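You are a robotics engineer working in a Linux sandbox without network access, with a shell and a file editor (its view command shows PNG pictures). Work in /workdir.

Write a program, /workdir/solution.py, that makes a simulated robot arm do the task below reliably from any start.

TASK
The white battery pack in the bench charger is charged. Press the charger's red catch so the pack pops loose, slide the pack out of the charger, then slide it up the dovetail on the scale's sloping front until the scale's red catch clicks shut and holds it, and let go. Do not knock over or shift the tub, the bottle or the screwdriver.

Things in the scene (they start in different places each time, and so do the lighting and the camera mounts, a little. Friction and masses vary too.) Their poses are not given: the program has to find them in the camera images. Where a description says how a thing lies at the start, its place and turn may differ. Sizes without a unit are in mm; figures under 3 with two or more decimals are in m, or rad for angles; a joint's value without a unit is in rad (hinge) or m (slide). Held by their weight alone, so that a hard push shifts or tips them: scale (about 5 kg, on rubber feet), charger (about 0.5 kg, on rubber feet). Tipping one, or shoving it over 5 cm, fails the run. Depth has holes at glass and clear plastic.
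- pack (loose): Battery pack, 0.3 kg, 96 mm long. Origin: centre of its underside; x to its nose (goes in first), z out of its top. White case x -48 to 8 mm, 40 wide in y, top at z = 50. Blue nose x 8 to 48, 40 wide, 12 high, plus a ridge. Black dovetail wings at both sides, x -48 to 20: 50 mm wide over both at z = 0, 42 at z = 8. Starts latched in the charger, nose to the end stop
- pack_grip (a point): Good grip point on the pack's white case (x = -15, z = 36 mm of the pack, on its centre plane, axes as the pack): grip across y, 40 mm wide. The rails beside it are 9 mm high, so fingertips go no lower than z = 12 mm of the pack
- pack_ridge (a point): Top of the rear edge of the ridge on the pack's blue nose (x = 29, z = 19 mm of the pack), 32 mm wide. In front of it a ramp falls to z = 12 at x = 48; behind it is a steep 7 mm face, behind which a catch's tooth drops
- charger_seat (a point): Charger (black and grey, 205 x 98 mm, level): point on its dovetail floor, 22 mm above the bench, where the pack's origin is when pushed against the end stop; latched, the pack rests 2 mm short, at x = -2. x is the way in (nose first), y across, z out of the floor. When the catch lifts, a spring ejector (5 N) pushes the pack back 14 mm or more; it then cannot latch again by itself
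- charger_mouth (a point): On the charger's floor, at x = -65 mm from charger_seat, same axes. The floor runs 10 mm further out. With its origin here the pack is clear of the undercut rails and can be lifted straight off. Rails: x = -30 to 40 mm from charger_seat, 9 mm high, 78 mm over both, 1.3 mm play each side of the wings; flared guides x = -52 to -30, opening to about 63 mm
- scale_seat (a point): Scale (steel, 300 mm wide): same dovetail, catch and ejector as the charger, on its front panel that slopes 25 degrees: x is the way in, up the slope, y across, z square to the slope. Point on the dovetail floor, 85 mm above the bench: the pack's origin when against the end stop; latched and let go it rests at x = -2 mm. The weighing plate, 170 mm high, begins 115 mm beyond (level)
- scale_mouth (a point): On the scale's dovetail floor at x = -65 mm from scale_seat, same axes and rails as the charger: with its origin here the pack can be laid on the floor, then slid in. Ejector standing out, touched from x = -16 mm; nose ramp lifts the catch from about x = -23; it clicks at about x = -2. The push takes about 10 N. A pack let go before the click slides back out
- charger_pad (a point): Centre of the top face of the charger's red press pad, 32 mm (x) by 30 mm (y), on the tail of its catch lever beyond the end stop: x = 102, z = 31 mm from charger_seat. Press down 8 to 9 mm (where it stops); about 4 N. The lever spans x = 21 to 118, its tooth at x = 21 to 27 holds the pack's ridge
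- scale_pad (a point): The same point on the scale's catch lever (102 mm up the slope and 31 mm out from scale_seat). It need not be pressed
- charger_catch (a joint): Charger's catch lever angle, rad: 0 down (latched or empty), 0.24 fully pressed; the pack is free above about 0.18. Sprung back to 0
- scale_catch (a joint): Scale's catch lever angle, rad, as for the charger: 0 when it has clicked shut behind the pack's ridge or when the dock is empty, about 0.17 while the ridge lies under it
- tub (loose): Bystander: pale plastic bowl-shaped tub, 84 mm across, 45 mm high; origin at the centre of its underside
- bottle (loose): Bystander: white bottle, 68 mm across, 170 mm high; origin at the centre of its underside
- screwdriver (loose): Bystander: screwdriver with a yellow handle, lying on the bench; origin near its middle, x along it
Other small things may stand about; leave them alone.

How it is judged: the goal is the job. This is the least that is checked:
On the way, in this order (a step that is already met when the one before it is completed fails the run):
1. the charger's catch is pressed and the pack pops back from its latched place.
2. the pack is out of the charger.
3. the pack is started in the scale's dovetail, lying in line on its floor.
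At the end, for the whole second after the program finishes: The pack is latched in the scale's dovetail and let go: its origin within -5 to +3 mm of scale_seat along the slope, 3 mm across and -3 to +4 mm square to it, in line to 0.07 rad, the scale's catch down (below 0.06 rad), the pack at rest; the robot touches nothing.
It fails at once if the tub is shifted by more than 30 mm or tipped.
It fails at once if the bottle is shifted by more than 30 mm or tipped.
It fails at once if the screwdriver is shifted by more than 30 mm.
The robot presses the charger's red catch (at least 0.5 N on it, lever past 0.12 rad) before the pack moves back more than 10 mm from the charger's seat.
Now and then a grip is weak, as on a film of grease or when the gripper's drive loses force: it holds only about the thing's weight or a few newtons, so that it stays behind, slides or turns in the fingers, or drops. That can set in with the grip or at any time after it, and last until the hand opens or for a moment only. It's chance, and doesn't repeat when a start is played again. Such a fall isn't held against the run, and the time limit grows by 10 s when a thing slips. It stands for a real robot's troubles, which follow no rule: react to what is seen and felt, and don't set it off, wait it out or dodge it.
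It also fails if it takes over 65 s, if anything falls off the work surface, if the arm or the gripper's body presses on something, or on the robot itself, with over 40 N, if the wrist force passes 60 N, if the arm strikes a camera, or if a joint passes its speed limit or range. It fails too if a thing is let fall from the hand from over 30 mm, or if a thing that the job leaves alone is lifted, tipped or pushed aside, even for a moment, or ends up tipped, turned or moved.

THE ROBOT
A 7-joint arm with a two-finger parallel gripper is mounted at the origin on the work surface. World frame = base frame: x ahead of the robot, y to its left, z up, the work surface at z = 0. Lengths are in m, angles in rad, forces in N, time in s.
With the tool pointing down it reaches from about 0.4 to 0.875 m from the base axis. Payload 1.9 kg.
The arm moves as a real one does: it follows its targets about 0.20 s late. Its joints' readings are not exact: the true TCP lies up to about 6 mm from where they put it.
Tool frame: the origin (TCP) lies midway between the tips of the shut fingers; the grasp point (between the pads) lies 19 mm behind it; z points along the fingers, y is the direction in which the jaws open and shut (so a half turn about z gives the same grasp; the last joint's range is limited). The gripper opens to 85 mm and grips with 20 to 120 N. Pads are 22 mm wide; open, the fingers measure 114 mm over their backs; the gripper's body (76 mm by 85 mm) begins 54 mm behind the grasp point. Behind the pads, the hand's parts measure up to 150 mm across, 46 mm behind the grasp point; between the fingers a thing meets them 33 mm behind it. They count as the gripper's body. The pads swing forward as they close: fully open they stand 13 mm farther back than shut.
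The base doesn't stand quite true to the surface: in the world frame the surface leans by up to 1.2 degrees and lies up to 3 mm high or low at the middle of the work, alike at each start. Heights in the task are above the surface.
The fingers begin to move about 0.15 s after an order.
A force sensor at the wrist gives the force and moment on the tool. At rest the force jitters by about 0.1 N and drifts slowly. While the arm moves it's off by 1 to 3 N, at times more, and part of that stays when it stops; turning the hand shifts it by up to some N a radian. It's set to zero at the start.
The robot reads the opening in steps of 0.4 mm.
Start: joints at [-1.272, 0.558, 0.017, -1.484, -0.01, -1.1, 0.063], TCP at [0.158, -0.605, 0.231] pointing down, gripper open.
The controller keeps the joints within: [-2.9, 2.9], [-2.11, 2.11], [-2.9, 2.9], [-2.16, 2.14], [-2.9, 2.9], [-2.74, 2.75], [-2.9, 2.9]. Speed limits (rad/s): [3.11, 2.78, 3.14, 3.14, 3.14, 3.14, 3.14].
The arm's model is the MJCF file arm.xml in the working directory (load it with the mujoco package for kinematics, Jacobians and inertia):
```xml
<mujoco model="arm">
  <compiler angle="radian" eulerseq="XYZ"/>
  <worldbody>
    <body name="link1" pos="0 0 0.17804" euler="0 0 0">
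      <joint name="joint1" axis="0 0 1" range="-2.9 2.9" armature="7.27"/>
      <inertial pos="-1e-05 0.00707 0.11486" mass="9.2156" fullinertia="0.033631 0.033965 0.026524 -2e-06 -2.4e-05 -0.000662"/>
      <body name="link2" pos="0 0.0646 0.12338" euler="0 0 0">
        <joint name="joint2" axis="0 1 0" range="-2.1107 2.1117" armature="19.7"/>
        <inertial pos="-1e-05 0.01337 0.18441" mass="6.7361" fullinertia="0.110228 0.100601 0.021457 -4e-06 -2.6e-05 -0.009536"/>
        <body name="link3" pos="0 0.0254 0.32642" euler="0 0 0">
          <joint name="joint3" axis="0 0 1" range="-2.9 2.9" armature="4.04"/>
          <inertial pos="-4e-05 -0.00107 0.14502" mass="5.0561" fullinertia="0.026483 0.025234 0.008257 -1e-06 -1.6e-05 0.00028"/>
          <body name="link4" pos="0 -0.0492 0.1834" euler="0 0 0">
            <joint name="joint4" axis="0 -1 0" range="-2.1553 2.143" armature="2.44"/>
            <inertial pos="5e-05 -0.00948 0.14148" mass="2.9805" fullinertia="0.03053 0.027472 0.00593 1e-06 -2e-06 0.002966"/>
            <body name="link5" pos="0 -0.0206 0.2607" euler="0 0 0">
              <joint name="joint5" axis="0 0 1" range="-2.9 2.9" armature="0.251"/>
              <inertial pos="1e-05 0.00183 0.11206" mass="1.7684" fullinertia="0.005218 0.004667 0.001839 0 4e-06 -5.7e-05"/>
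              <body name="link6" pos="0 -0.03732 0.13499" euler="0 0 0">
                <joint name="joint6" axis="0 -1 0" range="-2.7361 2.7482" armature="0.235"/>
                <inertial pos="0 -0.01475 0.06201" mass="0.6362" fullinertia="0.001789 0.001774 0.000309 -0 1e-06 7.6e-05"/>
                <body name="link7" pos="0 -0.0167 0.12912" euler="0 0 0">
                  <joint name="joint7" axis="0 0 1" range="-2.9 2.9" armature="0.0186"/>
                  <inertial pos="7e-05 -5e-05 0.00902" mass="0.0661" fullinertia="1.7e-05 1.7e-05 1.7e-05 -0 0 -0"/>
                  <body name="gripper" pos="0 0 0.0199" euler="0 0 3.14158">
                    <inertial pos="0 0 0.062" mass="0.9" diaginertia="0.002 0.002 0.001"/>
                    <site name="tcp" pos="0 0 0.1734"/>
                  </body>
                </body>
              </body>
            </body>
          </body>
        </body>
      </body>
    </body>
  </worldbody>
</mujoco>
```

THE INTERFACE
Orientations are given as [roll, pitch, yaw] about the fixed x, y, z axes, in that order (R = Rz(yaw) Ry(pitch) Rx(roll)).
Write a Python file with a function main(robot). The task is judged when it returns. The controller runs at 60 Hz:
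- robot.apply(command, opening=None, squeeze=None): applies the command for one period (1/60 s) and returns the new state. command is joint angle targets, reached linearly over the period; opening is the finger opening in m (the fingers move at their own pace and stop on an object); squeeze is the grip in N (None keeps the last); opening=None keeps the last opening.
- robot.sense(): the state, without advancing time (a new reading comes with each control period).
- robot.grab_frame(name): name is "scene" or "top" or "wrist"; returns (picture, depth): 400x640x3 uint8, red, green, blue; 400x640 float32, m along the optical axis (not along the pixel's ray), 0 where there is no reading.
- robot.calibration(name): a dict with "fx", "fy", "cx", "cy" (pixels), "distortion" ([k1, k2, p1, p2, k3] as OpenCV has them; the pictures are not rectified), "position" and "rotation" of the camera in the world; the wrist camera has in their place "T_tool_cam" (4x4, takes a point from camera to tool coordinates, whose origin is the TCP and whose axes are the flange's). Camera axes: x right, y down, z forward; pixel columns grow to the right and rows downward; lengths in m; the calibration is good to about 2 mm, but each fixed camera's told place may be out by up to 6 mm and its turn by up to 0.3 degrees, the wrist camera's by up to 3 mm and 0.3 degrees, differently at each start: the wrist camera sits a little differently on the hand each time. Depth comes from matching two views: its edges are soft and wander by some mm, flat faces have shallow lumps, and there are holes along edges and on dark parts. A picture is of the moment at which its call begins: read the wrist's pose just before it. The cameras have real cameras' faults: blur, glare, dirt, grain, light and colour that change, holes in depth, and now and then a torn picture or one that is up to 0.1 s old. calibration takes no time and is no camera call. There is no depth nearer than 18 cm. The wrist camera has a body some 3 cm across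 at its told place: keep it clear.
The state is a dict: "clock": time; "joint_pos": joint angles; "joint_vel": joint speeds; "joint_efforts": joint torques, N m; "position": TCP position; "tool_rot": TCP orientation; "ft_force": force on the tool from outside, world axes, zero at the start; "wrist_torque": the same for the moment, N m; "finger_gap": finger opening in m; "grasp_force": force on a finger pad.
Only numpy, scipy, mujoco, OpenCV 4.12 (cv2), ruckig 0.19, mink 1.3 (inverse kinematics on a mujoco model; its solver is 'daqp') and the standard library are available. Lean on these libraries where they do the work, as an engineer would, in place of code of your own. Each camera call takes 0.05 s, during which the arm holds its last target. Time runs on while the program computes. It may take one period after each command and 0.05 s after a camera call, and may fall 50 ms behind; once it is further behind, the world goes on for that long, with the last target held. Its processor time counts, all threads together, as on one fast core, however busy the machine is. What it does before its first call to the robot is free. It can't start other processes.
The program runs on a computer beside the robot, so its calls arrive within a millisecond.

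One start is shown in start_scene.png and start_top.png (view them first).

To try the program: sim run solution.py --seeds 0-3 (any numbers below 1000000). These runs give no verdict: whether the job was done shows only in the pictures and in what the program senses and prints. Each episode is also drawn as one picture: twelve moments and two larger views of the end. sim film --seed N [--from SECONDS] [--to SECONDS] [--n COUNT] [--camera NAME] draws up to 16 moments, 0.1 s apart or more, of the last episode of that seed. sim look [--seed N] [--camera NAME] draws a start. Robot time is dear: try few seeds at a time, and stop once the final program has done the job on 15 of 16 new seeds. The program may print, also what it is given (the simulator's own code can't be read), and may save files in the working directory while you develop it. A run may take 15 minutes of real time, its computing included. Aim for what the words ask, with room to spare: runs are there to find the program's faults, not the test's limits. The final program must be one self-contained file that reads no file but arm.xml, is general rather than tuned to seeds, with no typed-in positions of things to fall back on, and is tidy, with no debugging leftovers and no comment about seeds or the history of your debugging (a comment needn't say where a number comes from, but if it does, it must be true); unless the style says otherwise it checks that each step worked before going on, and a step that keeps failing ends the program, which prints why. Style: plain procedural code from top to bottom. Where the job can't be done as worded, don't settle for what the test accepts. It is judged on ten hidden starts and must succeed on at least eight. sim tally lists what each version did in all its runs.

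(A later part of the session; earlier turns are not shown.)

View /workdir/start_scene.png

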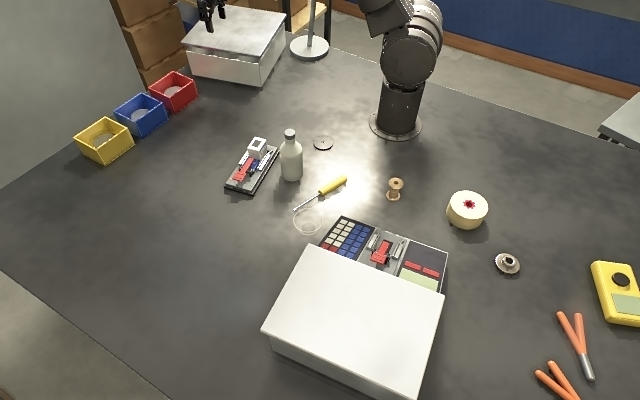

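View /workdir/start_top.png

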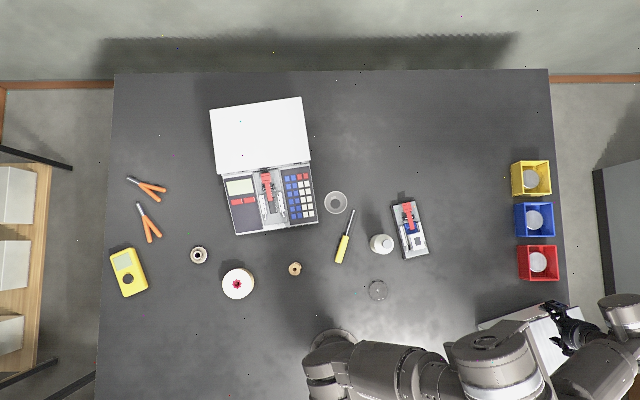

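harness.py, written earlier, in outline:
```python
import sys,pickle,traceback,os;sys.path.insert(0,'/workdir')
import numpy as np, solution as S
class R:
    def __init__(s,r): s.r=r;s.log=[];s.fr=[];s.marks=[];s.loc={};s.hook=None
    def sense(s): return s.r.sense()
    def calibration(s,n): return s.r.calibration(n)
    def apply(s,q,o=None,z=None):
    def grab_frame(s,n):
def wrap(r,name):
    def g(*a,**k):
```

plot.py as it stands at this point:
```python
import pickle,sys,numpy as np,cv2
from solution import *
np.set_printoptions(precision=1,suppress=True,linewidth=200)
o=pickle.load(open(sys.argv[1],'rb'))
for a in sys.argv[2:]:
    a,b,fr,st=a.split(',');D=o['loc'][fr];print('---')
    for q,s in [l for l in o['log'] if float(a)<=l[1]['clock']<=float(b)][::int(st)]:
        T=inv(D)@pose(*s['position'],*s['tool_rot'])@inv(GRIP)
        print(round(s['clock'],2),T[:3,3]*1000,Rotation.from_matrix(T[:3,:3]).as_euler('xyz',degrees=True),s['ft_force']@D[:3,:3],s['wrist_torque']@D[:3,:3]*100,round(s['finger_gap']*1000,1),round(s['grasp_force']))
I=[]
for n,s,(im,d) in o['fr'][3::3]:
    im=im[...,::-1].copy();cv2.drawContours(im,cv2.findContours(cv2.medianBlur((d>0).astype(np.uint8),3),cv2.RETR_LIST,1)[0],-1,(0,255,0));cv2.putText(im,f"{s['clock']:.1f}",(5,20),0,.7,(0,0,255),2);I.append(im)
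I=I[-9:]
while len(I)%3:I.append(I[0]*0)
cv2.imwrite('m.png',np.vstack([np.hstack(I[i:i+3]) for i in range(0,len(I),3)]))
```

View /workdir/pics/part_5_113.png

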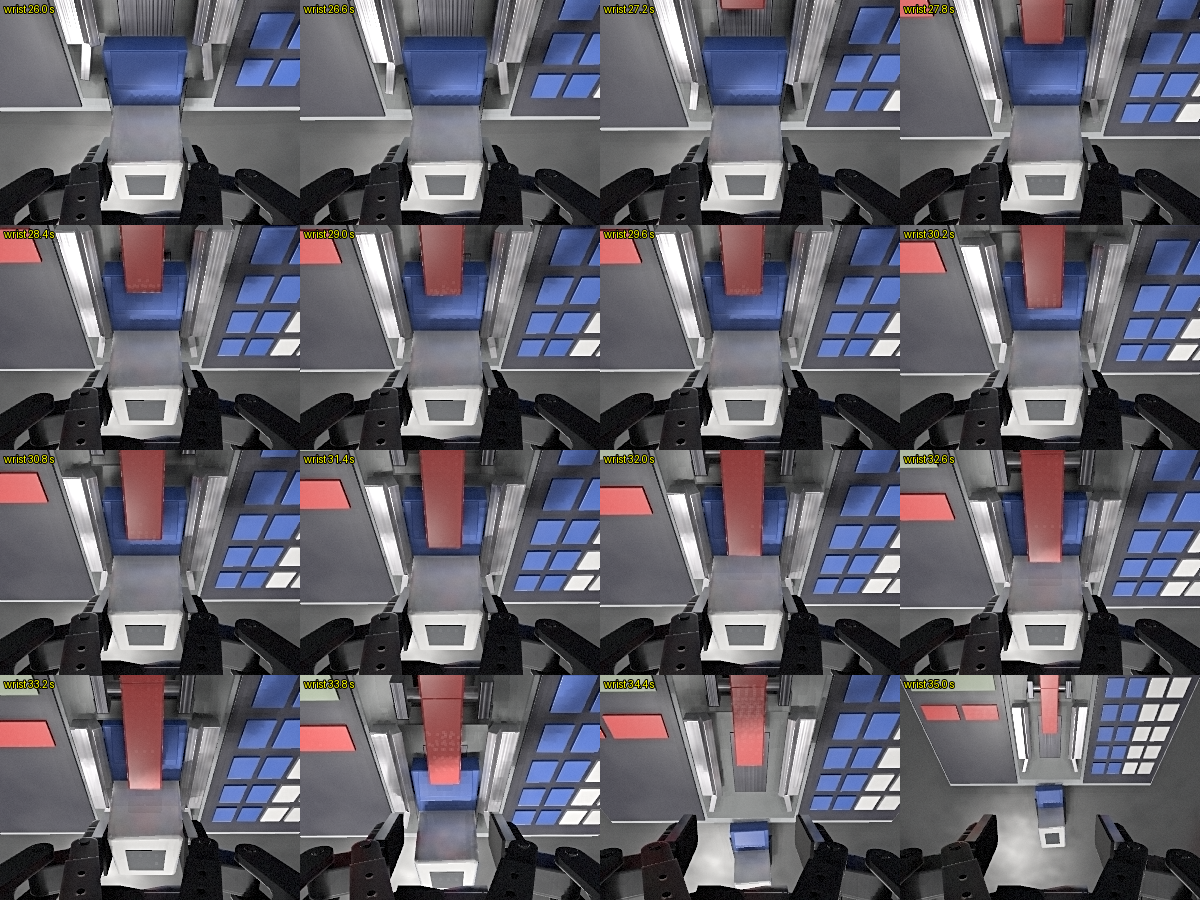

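```bash
cd /workdir && cp solution.py v_18.py && cat > i_first.py <<'E'
import sys;sys.path.insert(0,'/workdir')
import harness, solution as S
def main(robot):
    def setup(r):
        f=S.look_for_pack
        def g(arm,world,guess):
            t=S.travel;n=[0]
            def tt(*a,**k):
                n[0]+=1
                if n[0]>2: raise RuntimeError('not found at first two looks')
                return t(*a,**k)
            S.travel=tt
            p,c=f(arm,world,guess);raise RuntimeError(f'found, latched {S.latched(world,p,c)}')
        S.look_for_pack=g
    harness.main(robot,setup)
E
sim run i_first.py --seeds 113
```

```text
seed 113: ran (30.74 s, 0.64 s of it while the program computed)
  peaks (forces smoothed over 0.04 s; joint_speed as a share of its limit): {'wrist_N': 16.38, 'joint_speed': 0.41}
  printed:
      2.9 s  scale measured, 84% of the points fit
      5.8 s  charger measured, 86% of the points fit
          [locate_docks 0.8-5.8 peak 6 N ]
     11.8 s  pack popped loose
          [pop_pack 6.1-11.8 peak 16 N [-37.7   0.5  -2.5   0.1  -0.1   0.1]]
          [grasp 12.0-15.1 peak 10 N ]
          [slide_out 15.1-16.9 peak 4 N ]
     16.9 s  carrying it 60 mm above the bench
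          [carry 16.9-20.9 peak 11 N ]
     23.8 s  the scale's floor met +4.5 mm from where it was seen
          [lay_on_floor 21.3-23.8 peak 14 N ]
     24.4 s  putting the pack down to grip it afresh
          [put_down 24.4-26.9 peak 9 N ]
          [look_for_pack 27.3-29.3 peak 4 N [-225.9   -0.4    8.7   -0.1   25.    -0.4]]
     29.3 s  stopped: found, latched False
    d/r_13939.pkl
seed 113 drawn, picture: /workdir/pics/film_65_113.png
1 run
```

```bash
cd /workdir && python plot.py d/r_13939.pkl 14.5,24.4,scale,12; sim tally | tail -3
```

View /workdir/m.png

```text
---
14.51 [-107.7  552.1  -18.9] [ -6.5  24.5 -14.5] [-0.1 -0.1  0.1] [ -8.6 -35.6   2.2] 60.6 0
14.71 [-107.6  552.3  -18.8] [ -6.5  24.5 -14.6] [-0.8 -0.   0.6] [-13.6 -22.    6.9] 39.8 24
14.91 [-107.5  552.3  -18.7] [ -6.5  24.5 -14.6] [4.2 0.1 5.5] [ 2.1  0.9 -2.8] 39.0 65
15.11 [-107.4  552.3  -18.6] [ -6.5  24.4 -14.6] [ 1.1 -0.4  1.3] [-11.  -26.9   8.2] 38.7 90
15.31 [-108.2  552.3  -18.3] [ -6.5  24.4 -14.6] [ 1.8  1.5 -0.5] [ 16.8 -59.  -24.6] 38.7 90
15.51 [-114.5  553.9  -14.9] [ -6.5  24.4 -14.6] [-1.1  0.  -3.3] [ -1.9 -79.1  -6.9] 38.7 90
15.71 [-121.4  555.7  -11.3] [ -6.5  24.5 -14.6] [-1.5  0.2 -2.6] [-14.6 -65.2   4.5] 38.7 90
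15.91 [-128.3  557.6   -8.1] [ -6.5  24.4 -14.6] [-0.9  0.3 -2.4] [-15.  -65.2   5. ] 38.7 90
16.11 [-131.9  558.7   -6.2] [ -6.5  24.4 -14.6] [-1.1 -0.1 -2.4] [-14.8 -65.2   5.8] 38.7 90
16.31 [-130.6  558.2   -4.8] [ -6.6  24.2 -14.7] [-1.4 -0.2 -2.6] [-14.1 -66.8   6.7] 38.7 90
16.51 [-128.6  558.5    1. ] [ -6.5  24.3 -14.7] [-1.6  0.4 -2.3] [-13.9 -64.6   3.9] 38.7 90
16.71 [-128.1  558.5    3.6] [ -6.6  24.4 -14.8] [-1.3 -0.  -2.6] [-14.7 -65.7   5.5] 38.7 90
16.91 [-128.3  558.4    3.9] [ -6.6  24.5 -14.8] [-1.4  0.  -2.8] [-13.1 -66.5   5.3] 38.7 90
17.11 [-128.4  558.4    5. ] [ -6.7  24.6 -14.8] [-1.6  0.  -3.4] [-14.6 -68.7   6.8] 38.7 90
17.31 [-124.7  558.8   15.7] [ -6.7  24.6 -14.9] [-1.5 -0.1 -3.1] [-13.8 -65.2   3.7] 38.7 90
17.51 [-121.3  558.    22.4] [ -6.6  24.5 -14.7] [-1.7 -0.2 -2.3] [-12.9 -58.4   4.7] 39.4 34
17.71 [-117.3  558.9   22.4] [ -6.2  23.8 -14.6] [-1.5 -0.2 -3.4] [-14.4 -68.8   3.7] 38.3 95
17.91 [-118.7  558.3   23. ] [ -5.8  23.6 -14.3] [-1.2 -0.9 -3.2] [-16.1 -64.9   4.7] 38.3 95
18.11 [-122.1  540.2   23.6] [ -5.5  23.7 -13.5] [-0.9  0.7 -2.3] [ -8.7 -63.9  -2.5] 38.3 95
18.31 [-124.6  496.3   25. ] [ -5.2  23.7 -12.8] [-0.6  0.4  0.3] [-12.7 -64.6   3.3] 38.3 95
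18.51 [-128.3  447.6   26.9] [ -4.8  23.8 -11.6] [-2.5  1.2 -0.8] [-12.9 -64.9   3.8] 38.3 95
18.71 [-132.5  398.4   28.8] [ -4.3  23.9 -10.4] [-1.1 -0.3 -1.3] [-11.1 -65.2   3.1] 38.3 95
18.91 [-136.7  349.1   30.8] [-3.8 24.  -9.1] [-2.7  0.3 -3.3] [-10.9 -64.8   2.6] 38.3 95
19.11 [-140.4  299.9   33.2] [-3.2 24.  -7.8] [-2.2 -1.  -3.8] [ -8.9 -67.    2. ] 38.3 95
19.31 [-146.1  251.1   37.7] [-2.7 24.1 -6.5] [-2.1 -2.3 -2.5] [ -6.3 -65.6   1.2] 38.3 95
19.51 [-152.9  202.8   40.2] [-2.1 24.3 -5.2] [-2.7  0.9 -2.8] [ -6.1 -65.7   1.5] 38.3 95
19.71 [-156.2  153.6   41. ] [-1.6 24.1 -3.9] [ 0.9  0.6 -2.8] [ -3.8 -64.3   0.1] 38.3 95
19.91 [-160.3  104.7   42.9] [-1.1 24.1 -2.6] [-2.3  2.2 -3.2] [ -4.2 -64.9  -0.8] 38.3 95
20.11 [-164.5   56.    44.8] [-0.5 24.2 -1.4] [-1.5  1.  -2.6] [ -3.6 -65.4   1.8] 38.3 95
20.31 [-167.2   16.9   45.5] [-0.2 24.2 -0.5] [-1.3 -1.5 -1.9] [ -7.5 -65.5   5.4] 38.3 95
20.51 [-168.     2.5   44.6] [-0.1 24.3 -0.2] [-2.1 -0.5 -2.5] [ -2.9 -65.7   1.8] 38.3 95
20.71 [-167.5    1.4   46.9] [ 0.2 24.6  0. ] [-1.6 -0.3 -3.8] [ -0.7 -69.8  -2. ] 38.3 95
20.91 [-161.5   -0.1   58.5] [ 0.  24.5  0.1] [-0.7 -0.7 -2. ] [  1.  -63.6  -1.1] 38.3 95
21.11 [-159.3   -0.8   62.6] [-0.1 24.3  0.1] [-1.4  0.  -3. ] [  0.4 -65.8  -1.9] 38.3 95
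21.46 [-159.2   -0.3   62.5] [-0.  24.4  0.1] [-1.6  0.2 -2.6] [  1.4 -67.3  -3.2] 38.3 95
21.66 [-153.3   -0.9   59.3] [-0.  22.8  0.1] [-2.2  0.4 -3.1] [ -0.1 -60.1  -4.9] 38.3 95
21.86 [-132.6   -2.9   48.2] [-0.2 16.5  0.2] [-2.5  0.3 -2.1] [ -0.9 -49.2  -2.6] 38.3 95
22.06 [-108.3   -3.    34.4] [-0.2  8.   0.2] [-1.2  1.  -3. ] [  0.5 -35.7  -3.1] 38.3 95
22.26 [-90.7  -3.4  25.1] [-0.2  1.9  0.2] [-2.1  0.7 -3.6] [  0.1 -22.6  -2.8] 38.3 95
22.46 [-88.   -1.7  21.2] [-0.1  0.1  0.1] [-1.6 -0.1 -2.4] [ -0.7 -16.4  -1.8] 38.3 95
22.66 [-87.6  -1.2  19.6] [-0.1 -0.2  0.1] [-1.6  0.3 -2.6] [ -0.5 -15.   -1.3] 38.3 95
22.86 [-90.3  -1.1  12.8] [-0.  -0.1 -0. ] [-1.4  0.1 -3.3] [ -2.  -15.3  -1.8] 38.3 95
23.06 [-94.1  -0.1   6.2] [ 0.1  0.2 -0.2] [-1.8 -0.1 -2.6] [ -0.8 -15.5  -2.4] 38.3 95
23.26 [-93.    1.2   5.2] [ 0.1  0.2 -0.1] [-1.7 -0.3 -2.5] [ -1.1 -16.5  -2.3] 38.3 95
23.46 [-90.6   0.7   5. ] [ 0.1  0.  -0. ] [-1.6  0.1 -2.6] [ -1.7 -17.   -3.7] 38.3 95
23.66 [-89.9   0.5   4.9] [0. 0. 0.] [-2.   0.4 -2.8] [ -0.9 -16.1  -3.3] 38.3 95
23.86 [-90.3   0.4   4.4] [0.1 0.1 0. ] [-2.   2.7 16.1] [ 56.9 113.3 -19.9] 38.3 97
24.06 [-90.2   0.4   4.4] [0.1 0.1 0. ] [-1.8  2.6 16.2] [ 56.2 113.2 -21.5] 38.3 97
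24.26 [-86.4  -0.3   9.5] [-0.1 -0.4  0.3] [-0.   0.4 -3.3] [ -1.9 -31.6  -0.8] 38.3 95
version 17, i_fast.py: 1 runs, on seeds 14; peak wrist force 17 N, highest fall 92 mm, largest shift of a thing to be left alone 0 mm
version 18, solution.py as it stands: 16 runs, on seeds 100-115; peak wrist force 38 N, highest fall 11 mm, largest shift of a thing to be left alone 0 mm
version 19, i_first.py: 1 runs, on seeds 113; peak wrist force 16 N, highest fall 0 mm, largest shift of a thing to be left alone 0 mm
```

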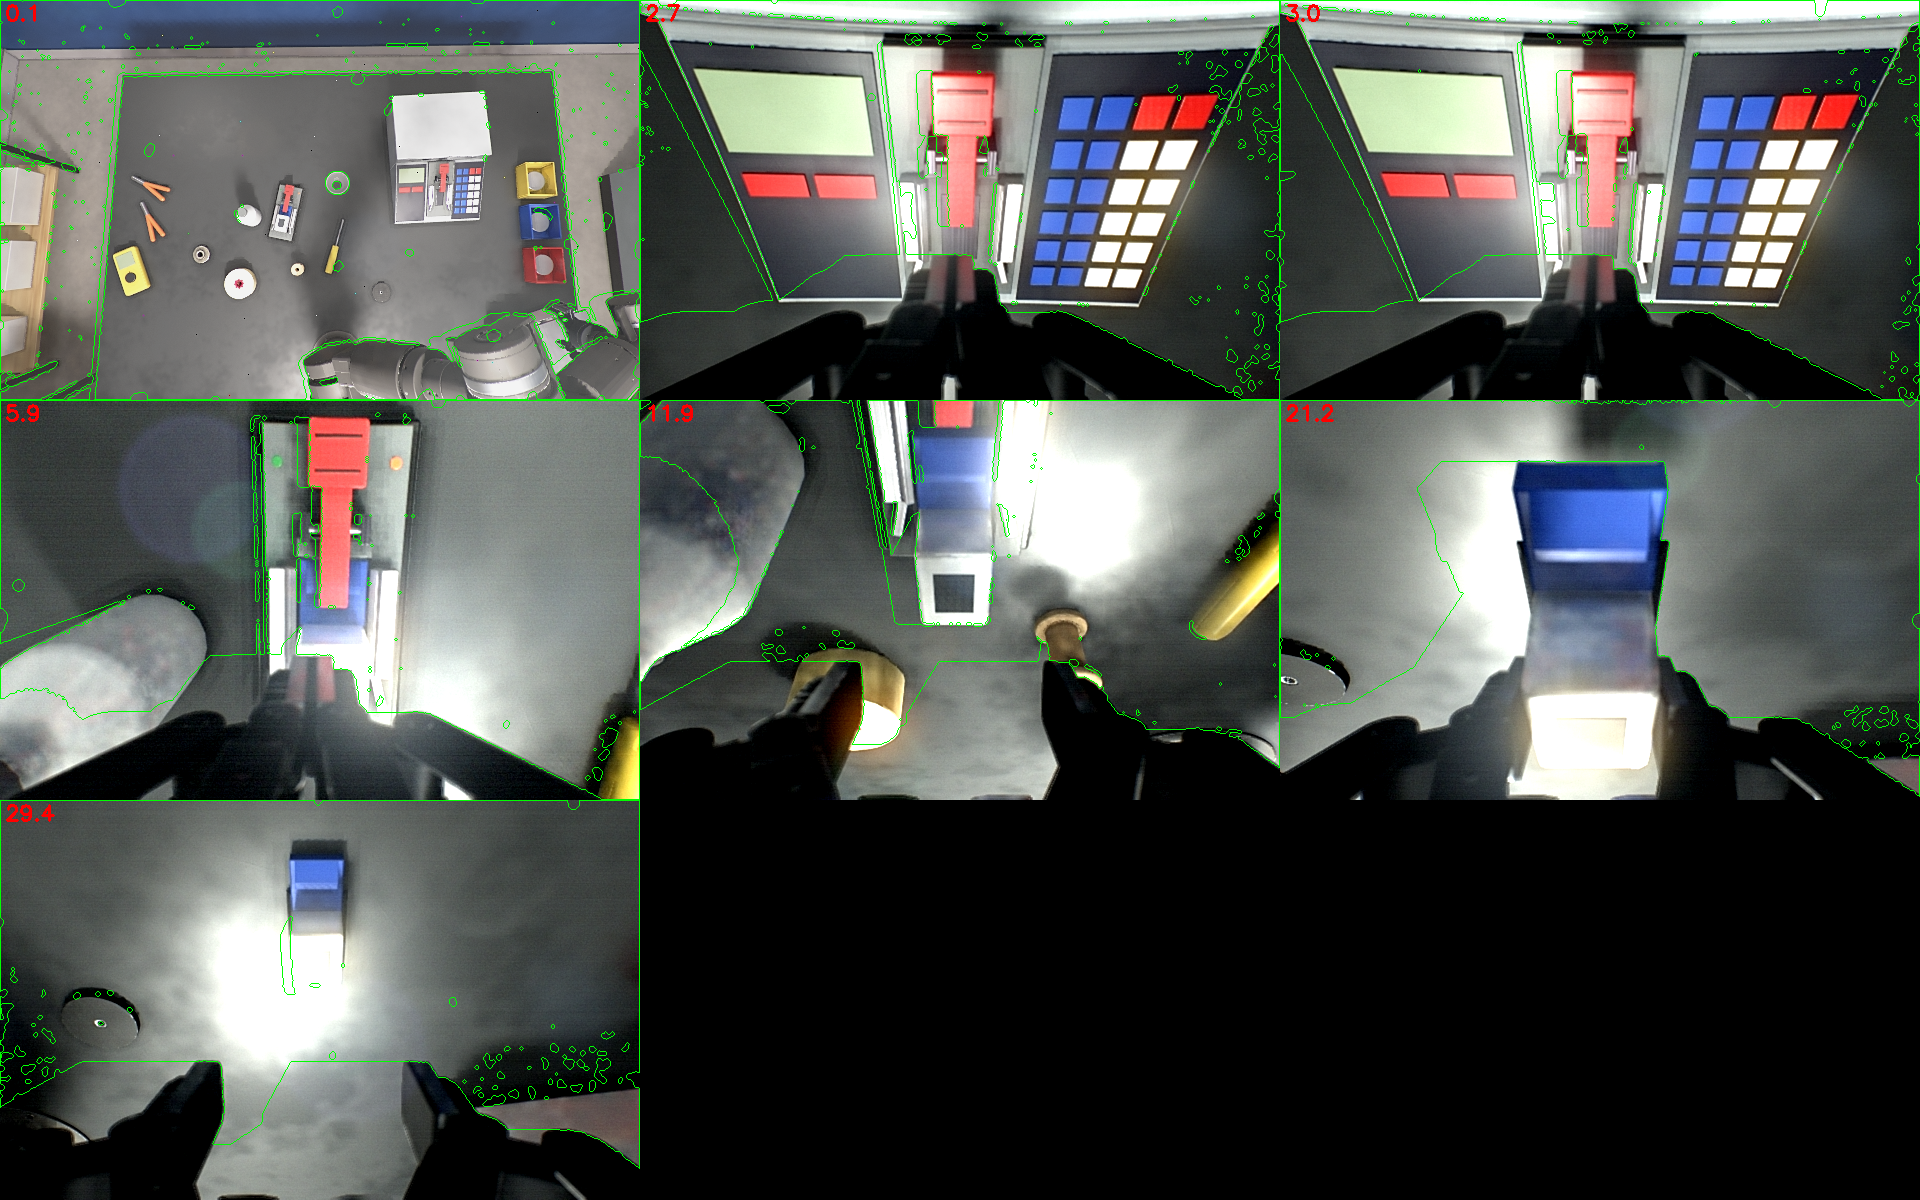

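```bash
cd /workdir && sim run i_first.py --seeds 113 | tee o.txt; python plot.py $(grep -o 'd/r_[0-9]*.pkl' o.txt) 23.5,34,scale,5
```

```text
seed 113: ran (34.35 s, 0.8 s of it while the program computed)
  peaks (forces smoothed over 0.04 s; joint_speed as a share of its limit): {'wrist_N': 16.68, 'joint_speed': 0.41}
  printed:
      3.0 s  scale measured, 85% of the points fit
      6.0 s  charger measured, 86% of the points fit
          [locate_docks 0.9-6.0 peak 6 N ]
     11.9 s  pack popped loose
          [pop_pack 6.2-11.9 peak 17 N [-39.5   0.9  -2.5   0.2   0.1   0.4]]
          [grasp 12.1-15.2 peak 10 N ]
          [slide_out 15.2-16.9 peak 4 N ]
     16.9 s  carrying it 60 mm above the bench
          [carry 16.9-20.9 peak 5 N ]
     24.4 s  the scale's floor met +0.8 mm from where it was seen
          [lay_on_floor 21.4-24.5 peak 12 N ]
     30.5 s  pack pushed against the end stop
          [slide_home 24.5-30.5 peak 16 N ]
          [look_for_pack 31.0-32.8 peak 4 N [ 0.2  0.3 -0.9  0.2  0.4  0.1]]
     32.8 s  stopped: found, latched True
    d/r_15555.pkl
seed 113 drawn, picture: /workdir/pics/film_66_113.png
1 run
---
23.51 [-90.8   0.8   5. ] [ 0.1  0.1 -0. ] [-1.7  0.4 -2.5] [ -1.1 -17.3  -3.2] 38.7 91
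23.59 [-90.3   0.6   5. ] [0.1 0.  0. ] [-1.6  0.3 -2.8] [ -1.2 -16.6  -3.3] 38.7 91
23.68 [-90.    0.6   5. ] [0. 0. 0.] [-1.9  0.2 -2.9] [ -1.7 -15.7  -2.9] 38.7 91
23.76 [-89.9   0.5   4.7] [0. 0. 0.] [-1.7  0.4 -2.9] [  0.3 -13.9  -3.7] 38.7 91
23.84 [-89.8   0.4   4. ] [ 0. -0.  0.] [-2.2  0.3 -2.8] [  0.1 -16.6  -3.3] 38.7 91
23.93 [-89.9   0.4   3.4] [ 0. -0.  0.] [-1.9  0.  -2.9] [ -0.4 -16.7  -3.7] 38.7 91
24.01 [-89.9   0.4   2.9] [ 0. -0.  0.] [-1.8  0.3 -2.6] [ -1.4 -16.8  -3.1] 38.7 91
24.09 [-89.8   0.4   2.5] [ 0. -0.  0.] [-1.9  0.3 -2.2] [ -2.1 -16.1  -3.2] 38.7 91
24.18 [-89.8   0.4   2. ] [ 0. -0.  0.] [-1.6  0.5 -2.5] [ -1.5 -16.7  -4. ] 38.7 91
24.26 [-89.8   0.4   1.5] [ 0. -0.  0.] [-1.7  0.2 -2.5] [ -1.5 -16.8  -4.1] 38.7 91
24.34 [-89.7   0.4   1. ] [ 0. -0.  0.] [-1.9  0.2 -2.1] [  0.3 -12.   -3.1] 38.7 91
24.43 [-89.9   0.3   0.8] [0. 0. 0.] [-2.4  1.5  9. ] [ 34.   63.6 -12.7] 38.7 92
24.51 [-90.    0.3   0.7] [0.1 0.  0. ] [-2.   2.6 14. ] [ 52.6  95.5 -19.9] 38.7 92
24.59 [-89.9   0.3   0.7] [0.1 0.  0. ] [-2.   2.5 13.7] [ 51.4  96.3 -19.5] 38.7 92
24.68 [-89.7   0.1   0.7] [ 0. -0.  0.] [-5.1  2.3 13.8] [ 48.5 156.4 -15.2] 38.7 92
24.76 [-88.4  -0.5   0.8] [-0.  -0.1  0. ] [-4.9 -0.2  8.9] [ 18.7 114.3  -1.2] 38.7 92
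24.84 [-86.6  -0.8   0.9] [-0.1 -0.1  0.1] [-3.7 -0.1  7. ] [14.3 84.8 -0.1] 38.7 92
24.93 [-84.9  -1.    1. ] [-0.1 -0.2  0.1] [-3.5 -0.3  2.6] [ 9.1 51.  -0.2] 38.7 91
25.01 [-83.3  -1.    1.1] [-0.1 -0.2  0.2] [-2.2  0.   0.1] [ 1.3 18.  -1.4] 38.7 91
25.09 [-82.5  -0.4   1. ] [-0.1 -0.1  0.1] [-2.4 -0.4  2.7] [-5.9 41.2  4.1] 38.7 91
25.18 [-81.6  -0.1   1.1] [-0.  -0.1  0. ] [-2.7 -0.7  2.3] [ 2.1 43.   1.4] 38.7 91
25.26 [-80.5   0.1   1.1] [ 0. -0.  0.] [-3.2 -0.   2.1] [ 4.6 39.5 -0.7] 38.7 91
25.34 [-79.2   0.2   1.1] [ 0. -0.  0.] [-3.2  0.3  1.5] [ 3.3 35.  -0.5] 38.7 91
25.43 [-77.9   0.2   1.1] [ 0. -0.  0.] [-2.7 -0.2  1.5] [ 5.1 30.  -0.2] 38.7 91
25.51 [-76.6   0.3   1.1] [ 0. -0.  0.] [-2.1 -0.1  0.9] [ 4.4 27.5 -2. ] 38.7 91
25.59 [-75.4   0.3   1.1] [ 0. -0.  0.] [-2.5 -0.2  0.7] [ 4.1 25.2 -2.6] 38.7 91
25.68 [-74.2   0.3   1.2] [ 0. -0.  0.] [-2.7 -0.1  1.1] [ 3.1 24.8 -2.1] 38.7 91
25.76 [-72.8   0.3   1.2] [ 0. -0.  0.] [-2.3 -0.3  1. ] [ 2.3 20.6 -2.2] 38.7 91
25.84 [-71.1  -0.    1.3] [-0. -0. -0.] [-2.1 -0.4 -1.9] [-1.  -6.3 -2.8] 38.7 91
25.93 [-69.2  -0.2   1.3] [-0. -0. -0.] [-2.   0.2 -2.3] [-0.6 -8.5 -2. ] 38.7 91
26.01 [-67.3  -0.1   1.3] [-0. -0. -0.] [-1.9 -0.1 -2.3] [-0.6 -6.8 -3. ] 38.7 91
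26.09 [-65.3  -0.1   1.3] [-0. -0. -0.] [-2.1 -0.6 -2.3] [ 0.8 -5.9 -2.7] 38.7 91
26.18 [-63.3  -0.1   1.4] [-0.  0. -0.] [-2.  -0.4 -2. ] [ 0.6 -4.6 -3.1] 38.7 91
26.26 [-61.2  -0.1   1.4] [-0.  0. -0.] [-1.6  0.1 -1.3] [ 2.6 -0.1 -2.8] 38.7 91
26.34 [-59.2  -0.1   1.4] [-0.  0. -0.] [-1.6  0.5 -1.6] [ 2.4  6.  -1.6] 38.7 91
26.43 [-57.2  -0.1   1.4] [-0.  0. -0.] [-1.8 -0.6 -1. ] [ 2.3 14.7 -2.1] 38.7 91
26.51 [-55.2  -0.2   1.4] [-0.  0. -0.] [-2.8  0.4 -0.2] [ 4.5 22.8 -1.6] 38.7 91
26.59 [-53.1  -0.2   1.4] [-0.  0. -0.] [-2.7  0.6  0.5] [ 5.2 33.3 -0.9] 38.7 91
26.68 [-51.1  -0.2   1.4] [-0.  0. -0.] [-2.7  0.6  1.1] [ 4.8 44.3  0.5] 38.7 91
26.76 [-49.   -0.2   1.5] [-0.  0. -0.] [-3.2  0.7  2.5] [ 7.9 56.6 -1. ] 38.7 91
26.84 [-47.   -0.2   1.5] [-0.   0.1 -0. ] [-3.4  0.2  3.2] [ 8.9 68.2 -0.8] 38.7 91
26.93 [-44.9  -0.2   1.5] [-0.   0.1 -0. ] [-3.4  0.3  3.2] [ 9.4 80.4 -0.8] 38.7 91
27.01 [-42.9  -0.2   1.5] [-0.   0.1 -0. ] [-3.4 -0.3  4.5] [12.2 90.9  0.4] 38.7 91
27.09 [-40.7  -0.2   1.5] [-0.   0.1 -0. ] [-4.   0.2  4.7] [ 13.8 101.1  -0.3] 38.7 91
27.18 [-38.6  -0.2   1.5] [-0.   0.1 -0. ] [-3.8 -0.   5. ] [ 15.9 109.9   1.2] 38.7 91
27.26 [-36.6  -0.2   1.5] [-0.   0.1 -0. ] [-4.  -0.1  5.2] [ 14.8 110.1  -0.8] 38.7 91
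27.34 [-34.5  -0.2   1.5] [-0.   0.1 -0. ] [-3.9  0.1  5.2] [ 14.8 109.2  -0.6] 38.7 91
27.43 [-32.4  -0.2   1.5] [-0.   0.1 -0. ] [-3.9  0.1  4.6] [ 15.3 109.   -0.7] 38.7 91
27.51 [-30.3  -0.2   1.6] [-0.  0. -0.] [-3.5  0.5  5.2] [ 14.4 109.9  -0.9] 38.7 91
27.59 [-28.2  -0.2   1.6] [-0.  0. -0.] [-3.5  0.3  4.9] [ 15.  110.4  -0.4] 38.7 91
27.68 [-26.1  -0.2   1.6] [-0.  0. -0.] [-3.9  0.4  5. ] [ 15.9 111.7   0.4] 38.7 91
27.76 [-24.   -0.2   1.6] [-0.  0. -0.] [-4.6  0.4  5.1] [ 15.5 111.7  -1. ] 38.7 91
27.84 [-21.9  -0.2   1.6] [-0.  0. -0.] [-3.4  0.6  5.2] [ 15.3 111.4   0. ] 38.7 91
27.93 [-20.   -0.2   1.6] [-0.   0.1 -0. ] [-5.4  0.3  3.1] [ 11.6 119.8   1.6] 38.7 91
28.01 [-18.2  -0.1   1.6] [ 0.   0.1 -0. ] [-6.1  0.3  4.3] [ 14.7 127.5   1.3] 38.7 91
28.09 [-16.1  -0.1   1.7] [ 0.   0.1 -0. ] [-5.7 -0.3  4.5] [ 16.7 127.9   0.6] 38.7 91
28.18 [-14.1  -0.1   1.7] [ 0.   0.1 -0. ] [-6.5 -0.2  3.1] [ 13.5 142.8   2.8] 38.7 91
28.26 [-12.9  -0.    1.7] [ 0.   0.2 -0.1] [-9.7 -0.7  3. ] [ -4.  167.1   4.1] 38.7 91
28.34 [-11.7   0.    1.7] [ 0.   0.2 -0.1] [-9.8 -0.1  4. ] [  3.8 172.2   2. ] 38.7 91
28.43 [-10.7   0.    1.7] [ 0.   0.2 -0.1] [-10.1  -0.2   3.4] [  6.3 169.2   0.9] 38.7 91
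28.51 [-9.8  0.   1.7] [ 0.   0.2 -0.1] [-9.8 -0.1  3. ] [  5.7 164.3   0.9] 38.7 91
28.59 [-9.   0.   1.7] [ 0.   0.2 -0.1] [-9.8 -0.3  3.2] [  4.1 163.4   0.5] 38.7 91
28.68 [-8.4  0.   1.7] [ 0.   0.2 -0.1] [-9.6 -0.2  2.9] [  4.3 162.1   1.4] 38.7 91
28.76 [-7.6  0.1  1.7] [ 0.   0.2 -0.1] [-9.8 -0.1  2.7] [  7.1 160.2   0.7] 38.7 91
28.84 [-6.9  0.1  1.7] [ 0.   0.2 -0.1] [-9.8 -0.1  2.7] [  8.9 155.9  -0.4] 38.7 91
28.93 [-6.2  0.   1.7] [ 0.   0.2 -0.1] [-9.5 -0.   2.5] [  8.3 156.5   0.3] 38.7 91
29.01 [-5.7  0.1  1.7] [ 0.   0.2 -0.1] [-9.4  0.1  2.4] [  8.4 157.7   1.6] 38.7 91
29.09 [-5.1  0.1  1.7] [ 0.   0.2 -0.1] [-9.5  0.   2.2] [  8.1 157.    0.6] 38.7 91
29.18 [-4.5  0.1  1.7] [ 0.   0.2 -0.1] [-9.6  0.1  2.3] [  8.4 158.3   0.7] 38.7 91
29.26 [-3.9  0.1  1.7] [ 0.   0.2 -0.1] [-9.   0.3  2.7] [ 10.  155.    1.4] 38.7 91
29.34 [-3.3  0.1  1.7] [ 0.   0.2 -0.1] [-9.1  0.4  2.7] [ 11.7 155.4   1.5] 38.7 91
29.43 [-2.7  0.1  1.8] [ 0.   0.2 -0.1] [-9.3  0.1  2.9] [ 11.7 154.8   0.5] 38.7 91
29.51 [-2.1  0.1  1.8] [ 0.   0.2 -0.1] [-9.5 -0.4  2.8] [ 10.5 155.2   1.3] 38.7 91
29.59 [-1.6  0.1  1.7] [ 0.   0.2 -0.1] [-9.   0.2  3. ] [ 12.  154.4   0.8] 38.7 91
29.68 [-1.   0.1  1.8] [ 0.   0.2 -0.1] [-9.2  0.2  3. ] [ 12.1 154.2   0.8] 38.7 91
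29.76 [-0.4  0.1  1.7] [ 0.1  0.2 -0.1] [-9.3  0.1  2.6] [ 11.5 155.1  -0.2] 38.7 91
29.84 [-0.   0.2  1.8] [ 0.   0.2 -0.1] [-11.8  -0.1   1.1] [ -6.  176.8  -0.8] 38.7 91
29.93 [-0.   0.2  1.8] [ 0.1  0.3 -0.1] [-12.9  -0.7   2. ] [ -8.6 199.8   0.8] 38.7 91
30.01 [-0.   0.2  1.8] [ 0.1  0.3 -0.1] [-13.4  -0.8   2.4] [-12.2 208.5   1.7] 38.7 91
30.09 [0.  0.2 1.8] [ 0.1  0.3 -0.1] [-13.5  -0.7   2.5] [-13.  212.6   1.6] 38.7 91
30.18 [-0.   0.2  1.8] [ 0.1  0.3 -0.1] [-13.5  -0.7   2.5] [-13.2 213.    2. ] 38.7 91
30.26 [-0.   0.2  1.8] [ 0.1  0.3 -0.1] [-13.5  -0.7   2.6] [-12.5 212.5   1.6] 38.7 91
30.34 [0.  0.2 1.8] [ 0.1  0.3 -0.1] [-13.5  -0.7   2.6] [-12.1 212.7   2. ] 38.7 91
30.43 [-0.   0.2  1.8] [ 0.1  0.3 -0.1] [-13.5  -0.7   2.5] [-12.6 213.5   1.1] 38.7 91
30.51 [-0.   0.2  1.8] [ 0.1  0.3 -0.1] [-13.6  -0.7   2.5] [-12.6 212.1   1.6] 38.7 91
30.59 [-0.   0.2  1.8] [ 0.1  0.3 -0.1] [-13.4  -0.7   2.5] [-11.6 212.2   1.9] 38.7 91
30.68 [-0.   0.2  1.8] [ 0.1  0.3 -0.1] [-13.5  -0.7   2.5] [-11.6 212.5   1.3] 38.7 91
30.76 [0.9 0.2 1.7] [ 0.1  0.2 -0.1] [-1.1  0.4  0.4] [-0.7 -5.9 -3.2] 47.0 0
30.84 [1.4 0.3 1.5] [ 0.   0.2 -0.1] [-0.7  0.5 -0.2] [ 0.1 -9.7 -3.9] 59.5 0
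30.93 [1.8 0.3 1.3] [ 0.   0.1 -0. ] [-0.7  0.3 -0.1] [ -0.6 -10.7  -3.9] 62.2 0
31.01 [1.9 0.2 1.2] [ 0.   0.1 -0. ] [-0.5  0.1 -0. ] [ -0.2 -10.3  -2. ] 62.2 0
31.09 [2.  0.1 1.2] [ 0.   0.1 -0. ] [-0.5  0.2  0.1] [ -0.3 -10.2  -3.4] 62.2 0
31.18 [2.  0.1 1.2] [-0.   0.1 -0. ] [-0.6  0.2  0. ] [ -0.9 -10.3  -2.6] 62.2 0
31.26 [2.3 0.6 1.4] [ 0.   0.  -0.1] [-0.8  0.2 -0.6] [ -1.2 -15.6  -3.2] 62.2 0
31.34 [3.9 1.1 7.9] [ 0.1  0.3 -0.1] [-0.2 -0.3 -0.9] [  0.  -11.2  -2.7] 62.2 0
31.43 [10.4  0.9 22. ] [ 0.1  0.3 -0.1] [-2.7  0.7 -2.2] [ -1.2 -11.5  -4.2] 62.2 0
31.51 [19.9  0.5 41.8] [ 0.1  0.2 -0.1] [-0.7  0.5  0.8] [ -0.5 -10.7  -2.4] 62.2 0
31.59 [30.6  0.1 64.5] [ 0.   0.  -0.1] [-0.5  0.4  0.9] [ -0.4 -10.2  -3.5] 62.2 0
31.68 [40.9 -0.2 86.1] [-0.1 -0.1 -0. ] [-0.2 -0.1  1. ] [-1.4 -9.3 -1.6] 62.2 0
31.76 [ 48.7  -0.4 102.9] [-0.2 -0.2  0. ] [-0.8  0.4  0.8] [-0.9 -9.1 -1.5] 62.2 0
31.84 [ 53.2  -0.3 113.3] [-0.2 -0.3  0. ] [0.1 1.1 1.5] [ 1.5 -9.3 -2.3] 62.2 0
31.93 [ 54.6   0.  117.8] [-0.1 -0.2  0. ] [0.8 0.4 0.1] [-0.1 -9.7 -2.1] 62.2 0
32.01 [ 55.6   0.9 119.3] [ 0.  -0.4  0.1] [-1.1  1.4  0.3] [ 1.1 -7.4 -3.9] 62.2 0
32.09 [ 57.8   1.7 120.4] [ 0.1 -1.7  0.4] [ 0.1  0.5 -0.3] [ -0.  -17.2  -2.6] 62.2 0
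32.17 [ 54.3   2.4 123.4] [ 0.2 -3.6  0.4] [-0.6  1.   1. ] [ 0.1 -8.  -2.4] 62.2 0
32.26 [ 50.4   2.1 128.8] [ 0.1 -5.7  0.4] [-1.3  0.8  1.3] [-0.2  0.3 -2.9] 62.2 0
32.34 [ 48.2   1.4 133.5] [-0.  -7.2  0.4] [-1.2  0.6  1. ] [-0.8  1.4 -3.1] 62.2 0
32.42 [ 46.2   1.  134.6] [-0.1 -7.8  0.3] [-0.7  0.7  0.5] [ 0.2 -0.7 -2.9] 62.2 0
32.51 [ 43.3   1.  133.4] [-0.  -7.9  0.2] [-1.1  0.3 -0.3] [-0.5 -1.1 -2.5] 62.2 0
32.59 [ 41.5   0.7 132.6] [ 0.  -7.9  0.1] [-0.4  0.5 -0.4] [-0.5 -0.5 -2.2] 62.2 0
32.67 [ 40.4   0.4 132.3] [ 0.  -7.9  0.1] [-0.2 -0.1  0. ] [-0.5 -0.5 -2.6] 62.2 0
32.76 [ 39.7   0.2 132.1] [ 0.  -7.9  0. ] [-0.4  0.2 -0.3] [-1.4 -0.6 -1.7] 62.2 0
```

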